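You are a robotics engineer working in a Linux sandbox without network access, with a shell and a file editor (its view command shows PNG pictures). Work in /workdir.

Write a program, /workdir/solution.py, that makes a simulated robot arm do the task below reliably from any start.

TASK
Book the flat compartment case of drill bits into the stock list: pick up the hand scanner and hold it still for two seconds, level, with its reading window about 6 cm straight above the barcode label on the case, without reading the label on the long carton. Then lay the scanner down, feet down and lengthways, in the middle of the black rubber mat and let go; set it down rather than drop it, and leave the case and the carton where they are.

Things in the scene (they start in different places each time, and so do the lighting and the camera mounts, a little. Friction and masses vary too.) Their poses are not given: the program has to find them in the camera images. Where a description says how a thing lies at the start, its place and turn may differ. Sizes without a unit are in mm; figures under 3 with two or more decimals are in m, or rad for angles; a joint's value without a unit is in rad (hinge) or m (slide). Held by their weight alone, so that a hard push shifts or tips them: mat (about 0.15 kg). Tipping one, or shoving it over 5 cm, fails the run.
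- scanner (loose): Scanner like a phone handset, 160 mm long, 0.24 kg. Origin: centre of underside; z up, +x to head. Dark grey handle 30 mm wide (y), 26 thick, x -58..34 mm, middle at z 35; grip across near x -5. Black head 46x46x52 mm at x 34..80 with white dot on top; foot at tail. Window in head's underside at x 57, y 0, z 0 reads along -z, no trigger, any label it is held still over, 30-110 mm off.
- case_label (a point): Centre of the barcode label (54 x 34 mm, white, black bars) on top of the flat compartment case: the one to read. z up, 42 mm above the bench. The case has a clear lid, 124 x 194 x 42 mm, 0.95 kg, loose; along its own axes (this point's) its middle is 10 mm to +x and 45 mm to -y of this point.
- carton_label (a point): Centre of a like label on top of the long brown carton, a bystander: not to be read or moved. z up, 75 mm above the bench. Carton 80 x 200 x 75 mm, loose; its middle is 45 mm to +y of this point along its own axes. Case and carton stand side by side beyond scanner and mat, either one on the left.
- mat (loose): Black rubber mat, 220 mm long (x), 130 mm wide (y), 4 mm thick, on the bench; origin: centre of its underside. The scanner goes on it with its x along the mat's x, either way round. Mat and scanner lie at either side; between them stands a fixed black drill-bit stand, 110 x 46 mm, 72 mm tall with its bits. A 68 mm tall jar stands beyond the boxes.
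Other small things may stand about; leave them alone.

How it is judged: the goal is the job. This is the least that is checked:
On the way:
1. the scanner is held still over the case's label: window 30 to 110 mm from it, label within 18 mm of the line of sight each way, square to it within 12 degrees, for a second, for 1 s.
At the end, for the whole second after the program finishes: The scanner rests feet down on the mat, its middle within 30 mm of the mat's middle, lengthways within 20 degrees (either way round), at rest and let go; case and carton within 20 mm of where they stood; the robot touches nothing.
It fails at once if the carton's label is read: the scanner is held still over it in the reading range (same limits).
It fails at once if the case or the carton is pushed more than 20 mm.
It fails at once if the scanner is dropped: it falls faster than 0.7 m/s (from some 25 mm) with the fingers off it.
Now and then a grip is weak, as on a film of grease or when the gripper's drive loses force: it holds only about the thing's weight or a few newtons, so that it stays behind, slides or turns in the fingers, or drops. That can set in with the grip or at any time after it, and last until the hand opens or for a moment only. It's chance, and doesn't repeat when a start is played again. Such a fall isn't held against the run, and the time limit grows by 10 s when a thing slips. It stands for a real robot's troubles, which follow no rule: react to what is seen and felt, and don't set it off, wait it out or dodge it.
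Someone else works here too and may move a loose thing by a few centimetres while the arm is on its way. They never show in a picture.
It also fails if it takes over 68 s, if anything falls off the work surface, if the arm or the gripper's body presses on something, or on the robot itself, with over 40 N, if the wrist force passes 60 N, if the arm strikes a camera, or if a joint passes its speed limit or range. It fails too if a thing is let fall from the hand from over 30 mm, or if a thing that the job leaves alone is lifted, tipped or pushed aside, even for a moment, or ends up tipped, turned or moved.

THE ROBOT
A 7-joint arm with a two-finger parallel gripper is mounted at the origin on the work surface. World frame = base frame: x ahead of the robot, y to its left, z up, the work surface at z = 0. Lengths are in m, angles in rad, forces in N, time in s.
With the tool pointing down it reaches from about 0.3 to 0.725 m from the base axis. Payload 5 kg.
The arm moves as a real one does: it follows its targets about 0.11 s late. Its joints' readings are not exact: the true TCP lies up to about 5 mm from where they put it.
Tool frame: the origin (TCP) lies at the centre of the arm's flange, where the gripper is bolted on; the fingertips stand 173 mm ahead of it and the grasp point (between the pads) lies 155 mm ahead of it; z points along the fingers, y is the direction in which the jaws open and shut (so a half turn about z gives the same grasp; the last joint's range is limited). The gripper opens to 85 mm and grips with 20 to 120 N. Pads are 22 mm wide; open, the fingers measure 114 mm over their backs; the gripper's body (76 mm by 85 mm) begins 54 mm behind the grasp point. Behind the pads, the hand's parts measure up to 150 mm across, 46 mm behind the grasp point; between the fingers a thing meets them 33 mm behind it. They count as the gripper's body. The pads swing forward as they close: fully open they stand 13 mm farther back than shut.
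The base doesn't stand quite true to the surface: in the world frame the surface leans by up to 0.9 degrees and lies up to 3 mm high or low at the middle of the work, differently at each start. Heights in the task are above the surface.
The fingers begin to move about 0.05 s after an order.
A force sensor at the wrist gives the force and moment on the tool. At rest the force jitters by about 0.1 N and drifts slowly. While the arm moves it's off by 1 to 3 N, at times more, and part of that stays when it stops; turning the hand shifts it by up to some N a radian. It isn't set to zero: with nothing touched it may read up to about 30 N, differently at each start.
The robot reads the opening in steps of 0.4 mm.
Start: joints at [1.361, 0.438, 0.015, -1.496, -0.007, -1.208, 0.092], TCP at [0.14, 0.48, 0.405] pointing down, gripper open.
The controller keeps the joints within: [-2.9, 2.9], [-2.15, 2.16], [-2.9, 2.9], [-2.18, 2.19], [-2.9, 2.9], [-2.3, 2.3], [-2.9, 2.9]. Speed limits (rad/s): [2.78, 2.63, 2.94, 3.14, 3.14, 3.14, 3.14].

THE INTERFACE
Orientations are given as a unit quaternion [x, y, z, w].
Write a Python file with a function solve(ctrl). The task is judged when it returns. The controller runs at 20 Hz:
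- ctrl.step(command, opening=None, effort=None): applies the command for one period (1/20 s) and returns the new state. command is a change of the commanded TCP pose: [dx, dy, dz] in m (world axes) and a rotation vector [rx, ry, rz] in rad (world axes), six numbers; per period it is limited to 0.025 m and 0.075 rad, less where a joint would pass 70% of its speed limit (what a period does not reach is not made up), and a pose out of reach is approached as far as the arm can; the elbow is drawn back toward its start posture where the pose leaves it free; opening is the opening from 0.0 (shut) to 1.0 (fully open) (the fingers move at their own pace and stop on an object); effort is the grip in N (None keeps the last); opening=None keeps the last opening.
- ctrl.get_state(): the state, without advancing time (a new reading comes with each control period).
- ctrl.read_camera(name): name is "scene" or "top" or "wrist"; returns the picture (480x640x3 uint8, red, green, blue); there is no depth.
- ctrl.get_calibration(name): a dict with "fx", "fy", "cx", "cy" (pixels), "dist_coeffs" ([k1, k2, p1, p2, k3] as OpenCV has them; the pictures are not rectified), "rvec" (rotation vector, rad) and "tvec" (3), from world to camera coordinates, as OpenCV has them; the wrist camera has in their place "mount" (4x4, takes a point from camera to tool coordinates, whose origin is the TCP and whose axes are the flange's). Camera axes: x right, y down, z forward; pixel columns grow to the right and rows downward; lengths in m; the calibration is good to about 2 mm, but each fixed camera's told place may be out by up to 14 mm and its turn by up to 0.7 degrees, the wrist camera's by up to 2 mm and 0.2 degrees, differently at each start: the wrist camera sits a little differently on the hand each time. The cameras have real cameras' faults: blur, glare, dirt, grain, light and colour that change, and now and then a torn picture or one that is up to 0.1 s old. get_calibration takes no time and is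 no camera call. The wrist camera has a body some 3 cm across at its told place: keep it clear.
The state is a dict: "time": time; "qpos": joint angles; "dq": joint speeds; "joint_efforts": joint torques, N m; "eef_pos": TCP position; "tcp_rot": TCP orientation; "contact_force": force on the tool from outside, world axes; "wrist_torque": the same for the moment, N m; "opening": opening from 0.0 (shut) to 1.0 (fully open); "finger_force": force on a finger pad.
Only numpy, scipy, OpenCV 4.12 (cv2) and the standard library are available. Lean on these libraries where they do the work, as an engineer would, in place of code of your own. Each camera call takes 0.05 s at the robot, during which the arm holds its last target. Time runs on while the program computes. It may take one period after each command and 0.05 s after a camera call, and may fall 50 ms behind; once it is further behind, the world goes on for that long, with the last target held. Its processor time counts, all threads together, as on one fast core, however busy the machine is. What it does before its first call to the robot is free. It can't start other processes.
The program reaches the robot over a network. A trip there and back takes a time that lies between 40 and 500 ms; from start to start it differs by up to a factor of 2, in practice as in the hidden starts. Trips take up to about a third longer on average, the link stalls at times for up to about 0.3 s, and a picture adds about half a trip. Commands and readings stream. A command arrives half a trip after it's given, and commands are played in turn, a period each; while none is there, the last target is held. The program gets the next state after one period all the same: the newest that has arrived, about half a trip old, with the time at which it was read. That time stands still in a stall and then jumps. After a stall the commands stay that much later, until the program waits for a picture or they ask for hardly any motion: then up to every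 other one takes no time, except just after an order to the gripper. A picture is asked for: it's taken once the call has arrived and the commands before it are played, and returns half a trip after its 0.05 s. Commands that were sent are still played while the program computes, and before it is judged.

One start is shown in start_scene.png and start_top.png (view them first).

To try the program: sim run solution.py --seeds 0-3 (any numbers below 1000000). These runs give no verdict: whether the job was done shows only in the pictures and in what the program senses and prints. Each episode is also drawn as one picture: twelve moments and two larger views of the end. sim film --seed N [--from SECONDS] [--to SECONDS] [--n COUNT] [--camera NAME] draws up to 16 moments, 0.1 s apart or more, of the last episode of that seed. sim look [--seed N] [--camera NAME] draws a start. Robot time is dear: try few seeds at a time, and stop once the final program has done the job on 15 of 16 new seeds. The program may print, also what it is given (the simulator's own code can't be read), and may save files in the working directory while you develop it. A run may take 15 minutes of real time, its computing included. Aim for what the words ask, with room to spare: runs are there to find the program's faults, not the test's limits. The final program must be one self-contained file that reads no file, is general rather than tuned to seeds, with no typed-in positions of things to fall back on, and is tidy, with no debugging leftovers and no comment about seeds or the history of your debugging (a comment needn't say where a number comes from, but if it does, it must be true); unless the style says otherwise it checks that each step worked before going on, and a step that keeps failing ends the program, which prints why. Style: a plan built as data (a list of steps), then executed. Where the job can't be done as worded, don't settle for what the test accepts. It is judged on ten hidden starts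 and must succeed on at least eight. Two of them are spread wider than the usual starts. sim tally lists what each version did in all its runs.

View /workdir/start_scene.png

View /workdir/start_top.png

```bash
cd /workdir; ls -la; sim --help; sim run --help; sim look --help; sim film --help; nproc; python3 -V
```

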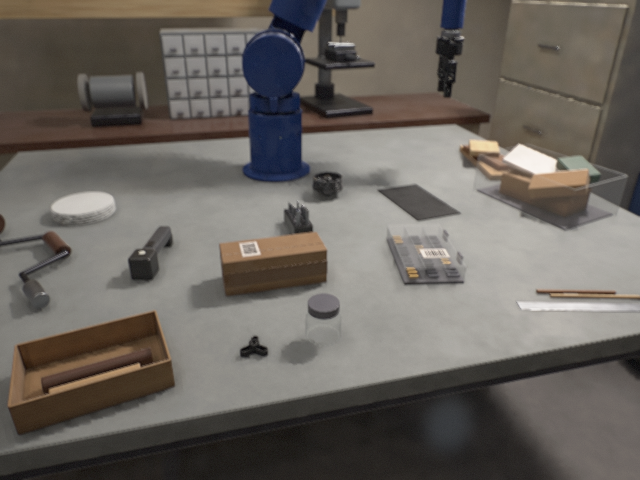

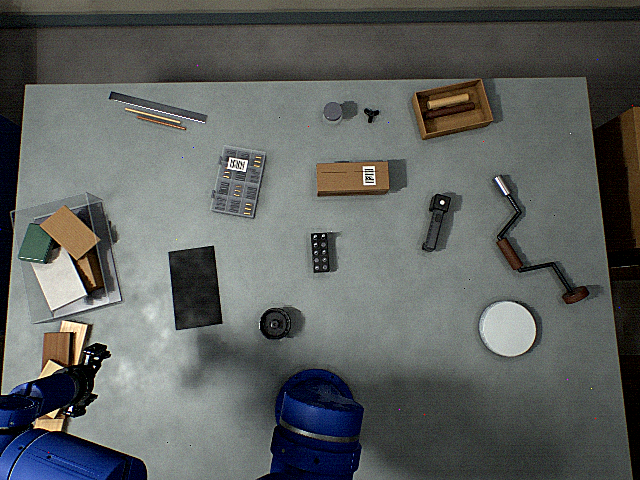

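```text
total 1004
drwxr-xr-x  3 agent agent   4096 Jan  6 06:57 .
drwxr-xr-x 23 root  root    4096 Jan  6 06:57 ..
drwxr-xr-x  2 agent agent   4096 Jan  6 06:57 pics
-rw-r--r--  1 agent agent 386573 Jan  1  1970 start_scene.png
-rw-r--r--  1 agent agent 625011 Jan  1  1970 start_top.png
usage: sim [-h] {run,look,film,tally} ...

positional arguments:
  {run,look,film,tally}

options:
  -h, --help            show this help message and exit
usage: sim run [-h] [--seeds SEEDS] [--film] program

positional arguments:
  program

options:
  -h, --help     show this help message and exit
  --seeds SEEDS
  --film
usage: sim look [-h] [--seed SEED] [--camera CAMERA]

options:
  -h, --help       show this help message and exit
  --seed SEED
  --camera CAMERA
usage: sim film [-h] [--seed SEED] [--from START] [--to STOP] [--n N]
                [--camera CAMERA]

options:
  -h, --help       show this help message and exit
  --seed SEED
  --from START
  --to STOP
  --n N
  --camera CAMERA
4
Python 3.13.15
```

```bash
cd /workdir; for s in 0 1 2 3 4 5 6 7 8 9 10 11; do sim look --seed $s --camera top; done; sim look --seed 0 --camera wrist; ls pics; sim tally
```

```text
picture: /workdir/pics/look_1.png
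picture: /workdir/pics/look_2.png
picture: /workdir/pics/look_3.png
picture: /workdir/pics/look_4.png
picture: /workdir/pics/look_5.png
picture: /workdir/pics/look_6.png
picture: /workdir/pics/look_7.png
picture: /workdir/pics/look_8.png
picture: /workdir/pics/look_9.png
picture: /workdir/pics/look_10.png
picture: /workdir/pics/look_11.png
picture: /workdir/pics/look_12.png
picture: /workdir/pics/look_13.png
look_1.png
look_10.png
look_11.png
look_12.png
look_13.png
look_2.png
look_3.png
look_4.png
look_5.png
look_6.png
look_7.png
look_8.png
look_9.png
no runs yet
```

```bash
cd /workdir; cat > mont.py <<'E'
import sys,cv2,numpy as np
out,cols=sys.argv[1],int(sys.argv[2]); ims=[cv2.imread(f) for f in sys.argv[3:]]
while len(ims)%cols: ims.append(np.zeros_like(ims[0]))
cv2.imwrite(out,np.vstack([np.hstack(ims[i:i+cols]) for i in range(0,len(ims),cols)]))
E
python3 mont.py m1.png 3 pics/look_{1..6}.png;python3 mont.py m2.png 3 pics/look_{7..12}.png
```

View /workdir/m1.png

View /workdir/m2.png

View /workdir/pics/look_13.png

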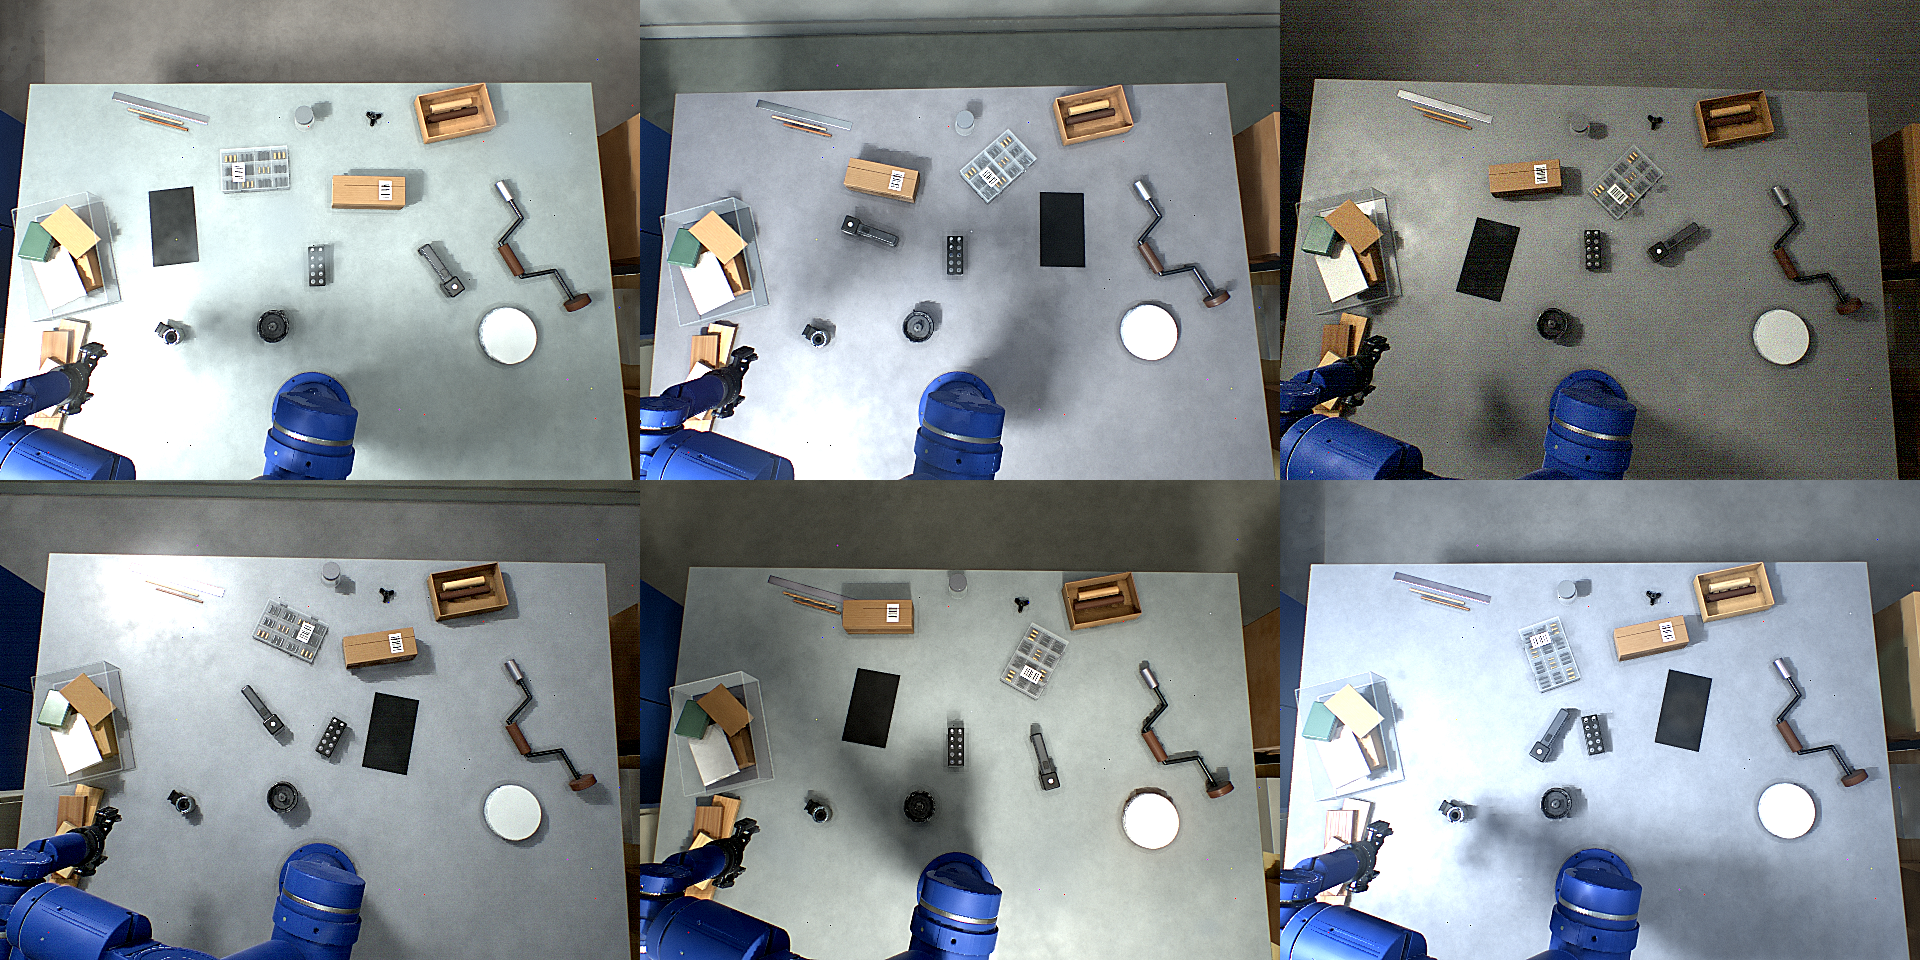

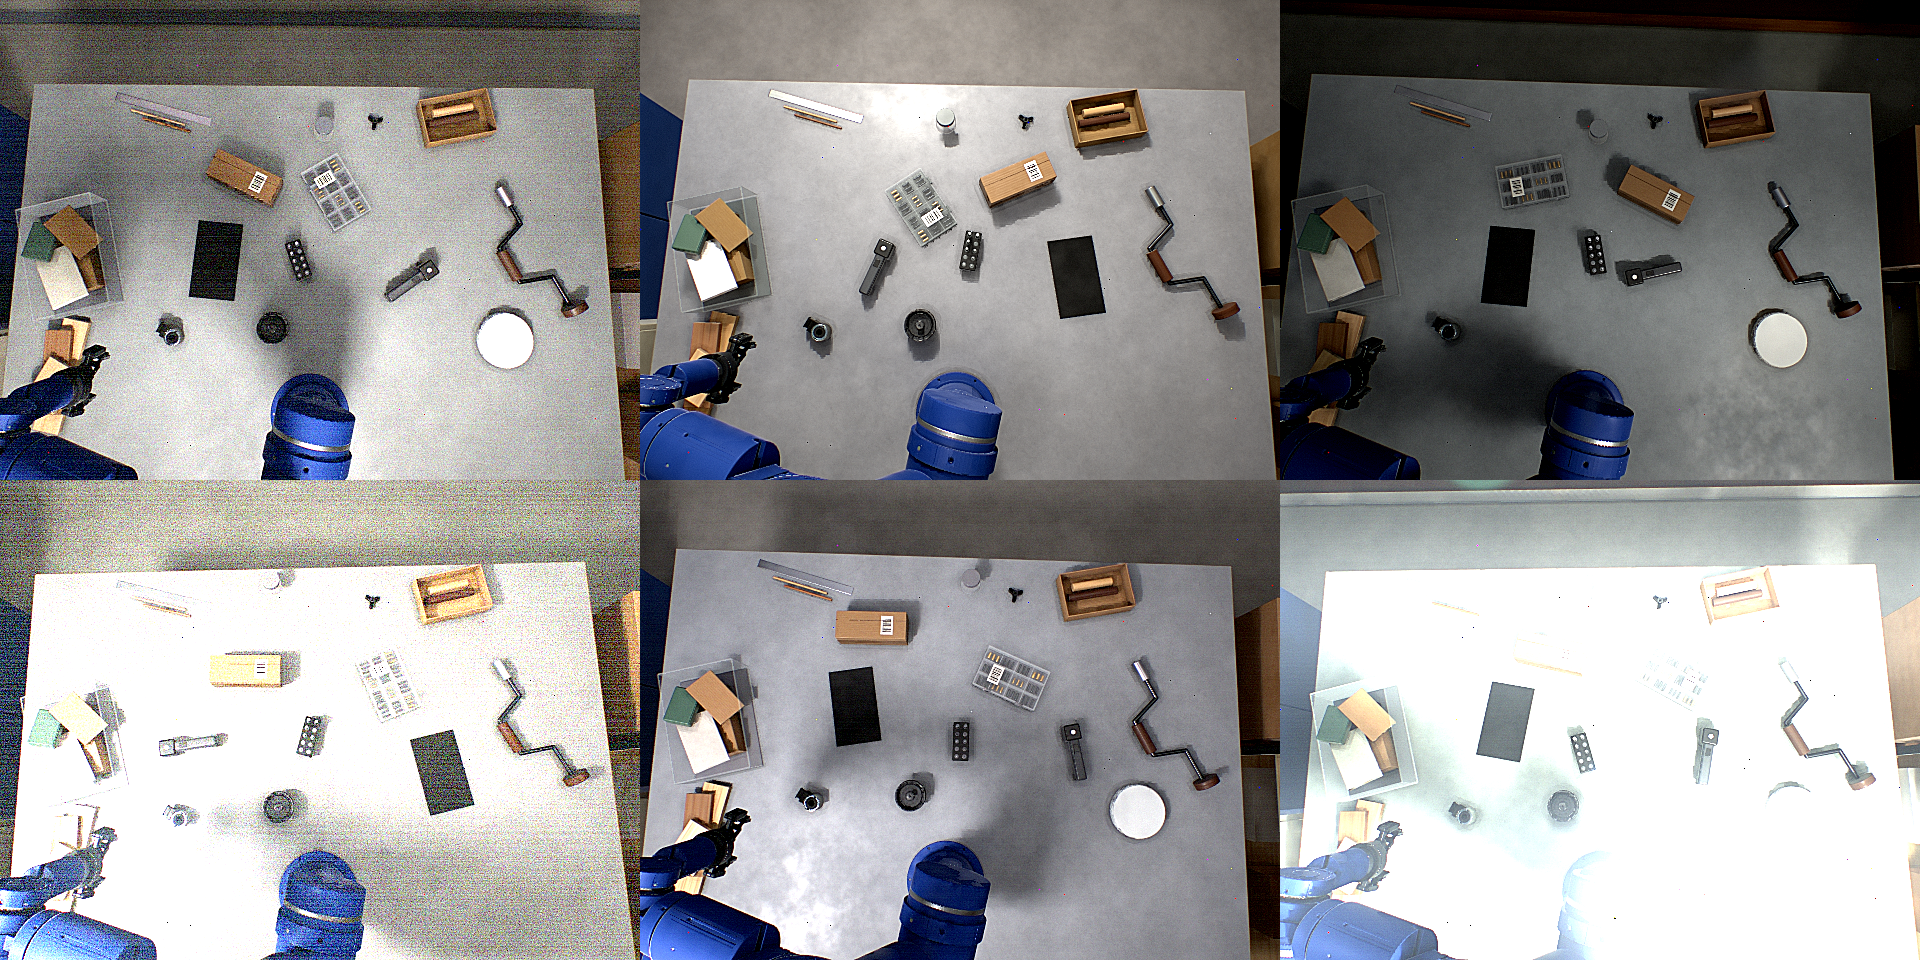

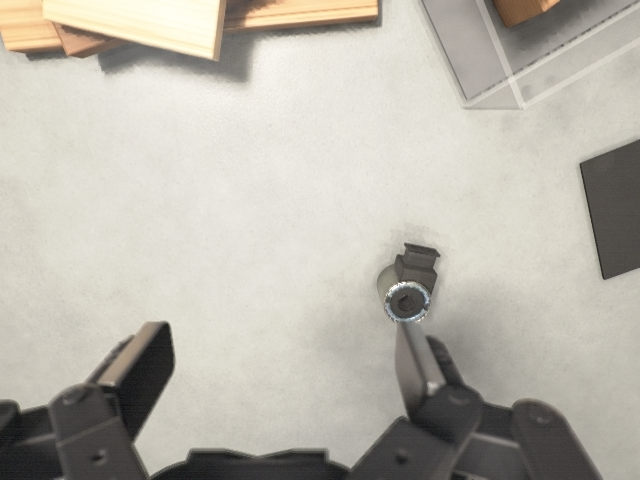

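```bash
cd /workdir; for s in 8 9 11; do for c in scene wrist; do sim look --seed $s --camera $c; done; done; python3 mont.py m1.png 3 pics/look_{14,16,18,15,17,19}.png
mkdir -p data; cat > p0.py <<'E'
import numpy as np, time
def solve(ctrl):
    np.set_printoptions(precision=4,suppress=True)
    for c in ("scene","top","wrist"): print(c, ctrl.get_calibration(c))
    print(ctrl.get_state())
    for c in ("scene","top","wrist"):
        ctrl.read_camera(c); print(ctrl.get_state()["time"], ctrl.step([0]*6)["time"])
    print([a for a in dir(ctrl) if not a.startswith('_')])
E
sim run p0.py --seeds 11
```

View /workdir/m1.png

```text
picture: /workdir/pics/look_14.png
picture: /workdir/pics/look_15.png
picture: /workdir/pics/look_16.png
picture: /workdir/pics/look_17.png
picture: /workdir/pics/look_18.png
picture: /workdir/pics/look_19.png
seed 11: ran (1.92 s)
  peaks (forces smoothed over 0.04 s; joint_speed as a share of its limit): {'wrist_N': 0.03, 'joint_speed': 0.0}
  printed:
    scene {'fx': 489.59, 'fy': 489.59, 'cx': 316.41, 'cy': 217.19, 'dist_coeffs': array([0., 0., 0., 0., 0.]), 'rvec': array([ 1.6783,  1.3192, -0.8273]), 'tvec': array([-0.1079, -0.1603,  1.5408])}
    top {'fx': 489.59, 'fy': 489.59, 'cx': 316.41, 'cy': 217.19, 'dist_coeffs': array([0., 0., 0., 0., 0.]), 'rvec': array([ 2.125 , -2.1352,  0.1726]), 'tvec': array([0.0108, 0.5172, 1.3514])}
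    wrist {'fx': 393.79, 'fy': 393.35, 'cx': 323.54, 'cy': 242.65, 'dist_coeffs': array([-0.0515,  0.0548, -0.    ,  0.0002, -0.0177]), 'mount': array([[ 0.0011, -0.9475, -0.3198,  0.0827],
           [ 1.    ,  0.0008,  0.0012,  0.0164],
           [-0.0009, -0.3198,  0.9475,  0.0303],
           [ 0.    ,  0.    ,  0.    ,  1.    ]])}
    {'time': 0.0, 'qpos': array([ 1.3613,  0.4381,  0.0151, -1.4968, -0.0067, -1.208 ,  0.0917]), 'dq': array([-0.0021, -0.0021, -0.0005, -0.0005, -0.0002, -0.0016, -0.002 ]), 'joint_efforts': array([  0.2969, -51.8584,  -3.2644,  26.2464,  -1.1121,   0.0009,
             0.0111]), 'eef_pos': array([0.1404, 0.4797, 0.4042]), 'tcp_rot': array([ 0.8003,  0.5996, -0.0005,  0.0004]), 'contact_force': array([-4.0604,  2.6487, -3.1779]), 'wrist_torque': array([-0.0436, -0.0265,  0.0369]), 'finger_force': 0.0, 'opening': 0.9976580796252926}
    0.1083 0.1667
    0.3167 0.3667
    0.5 0.5583
    ['Unreachable', 'get_calibration', 'get_state', 'read_camera', 'step']
seed 11 drawn, picture: /workdir/pics/film_1_11.png
1 run
```

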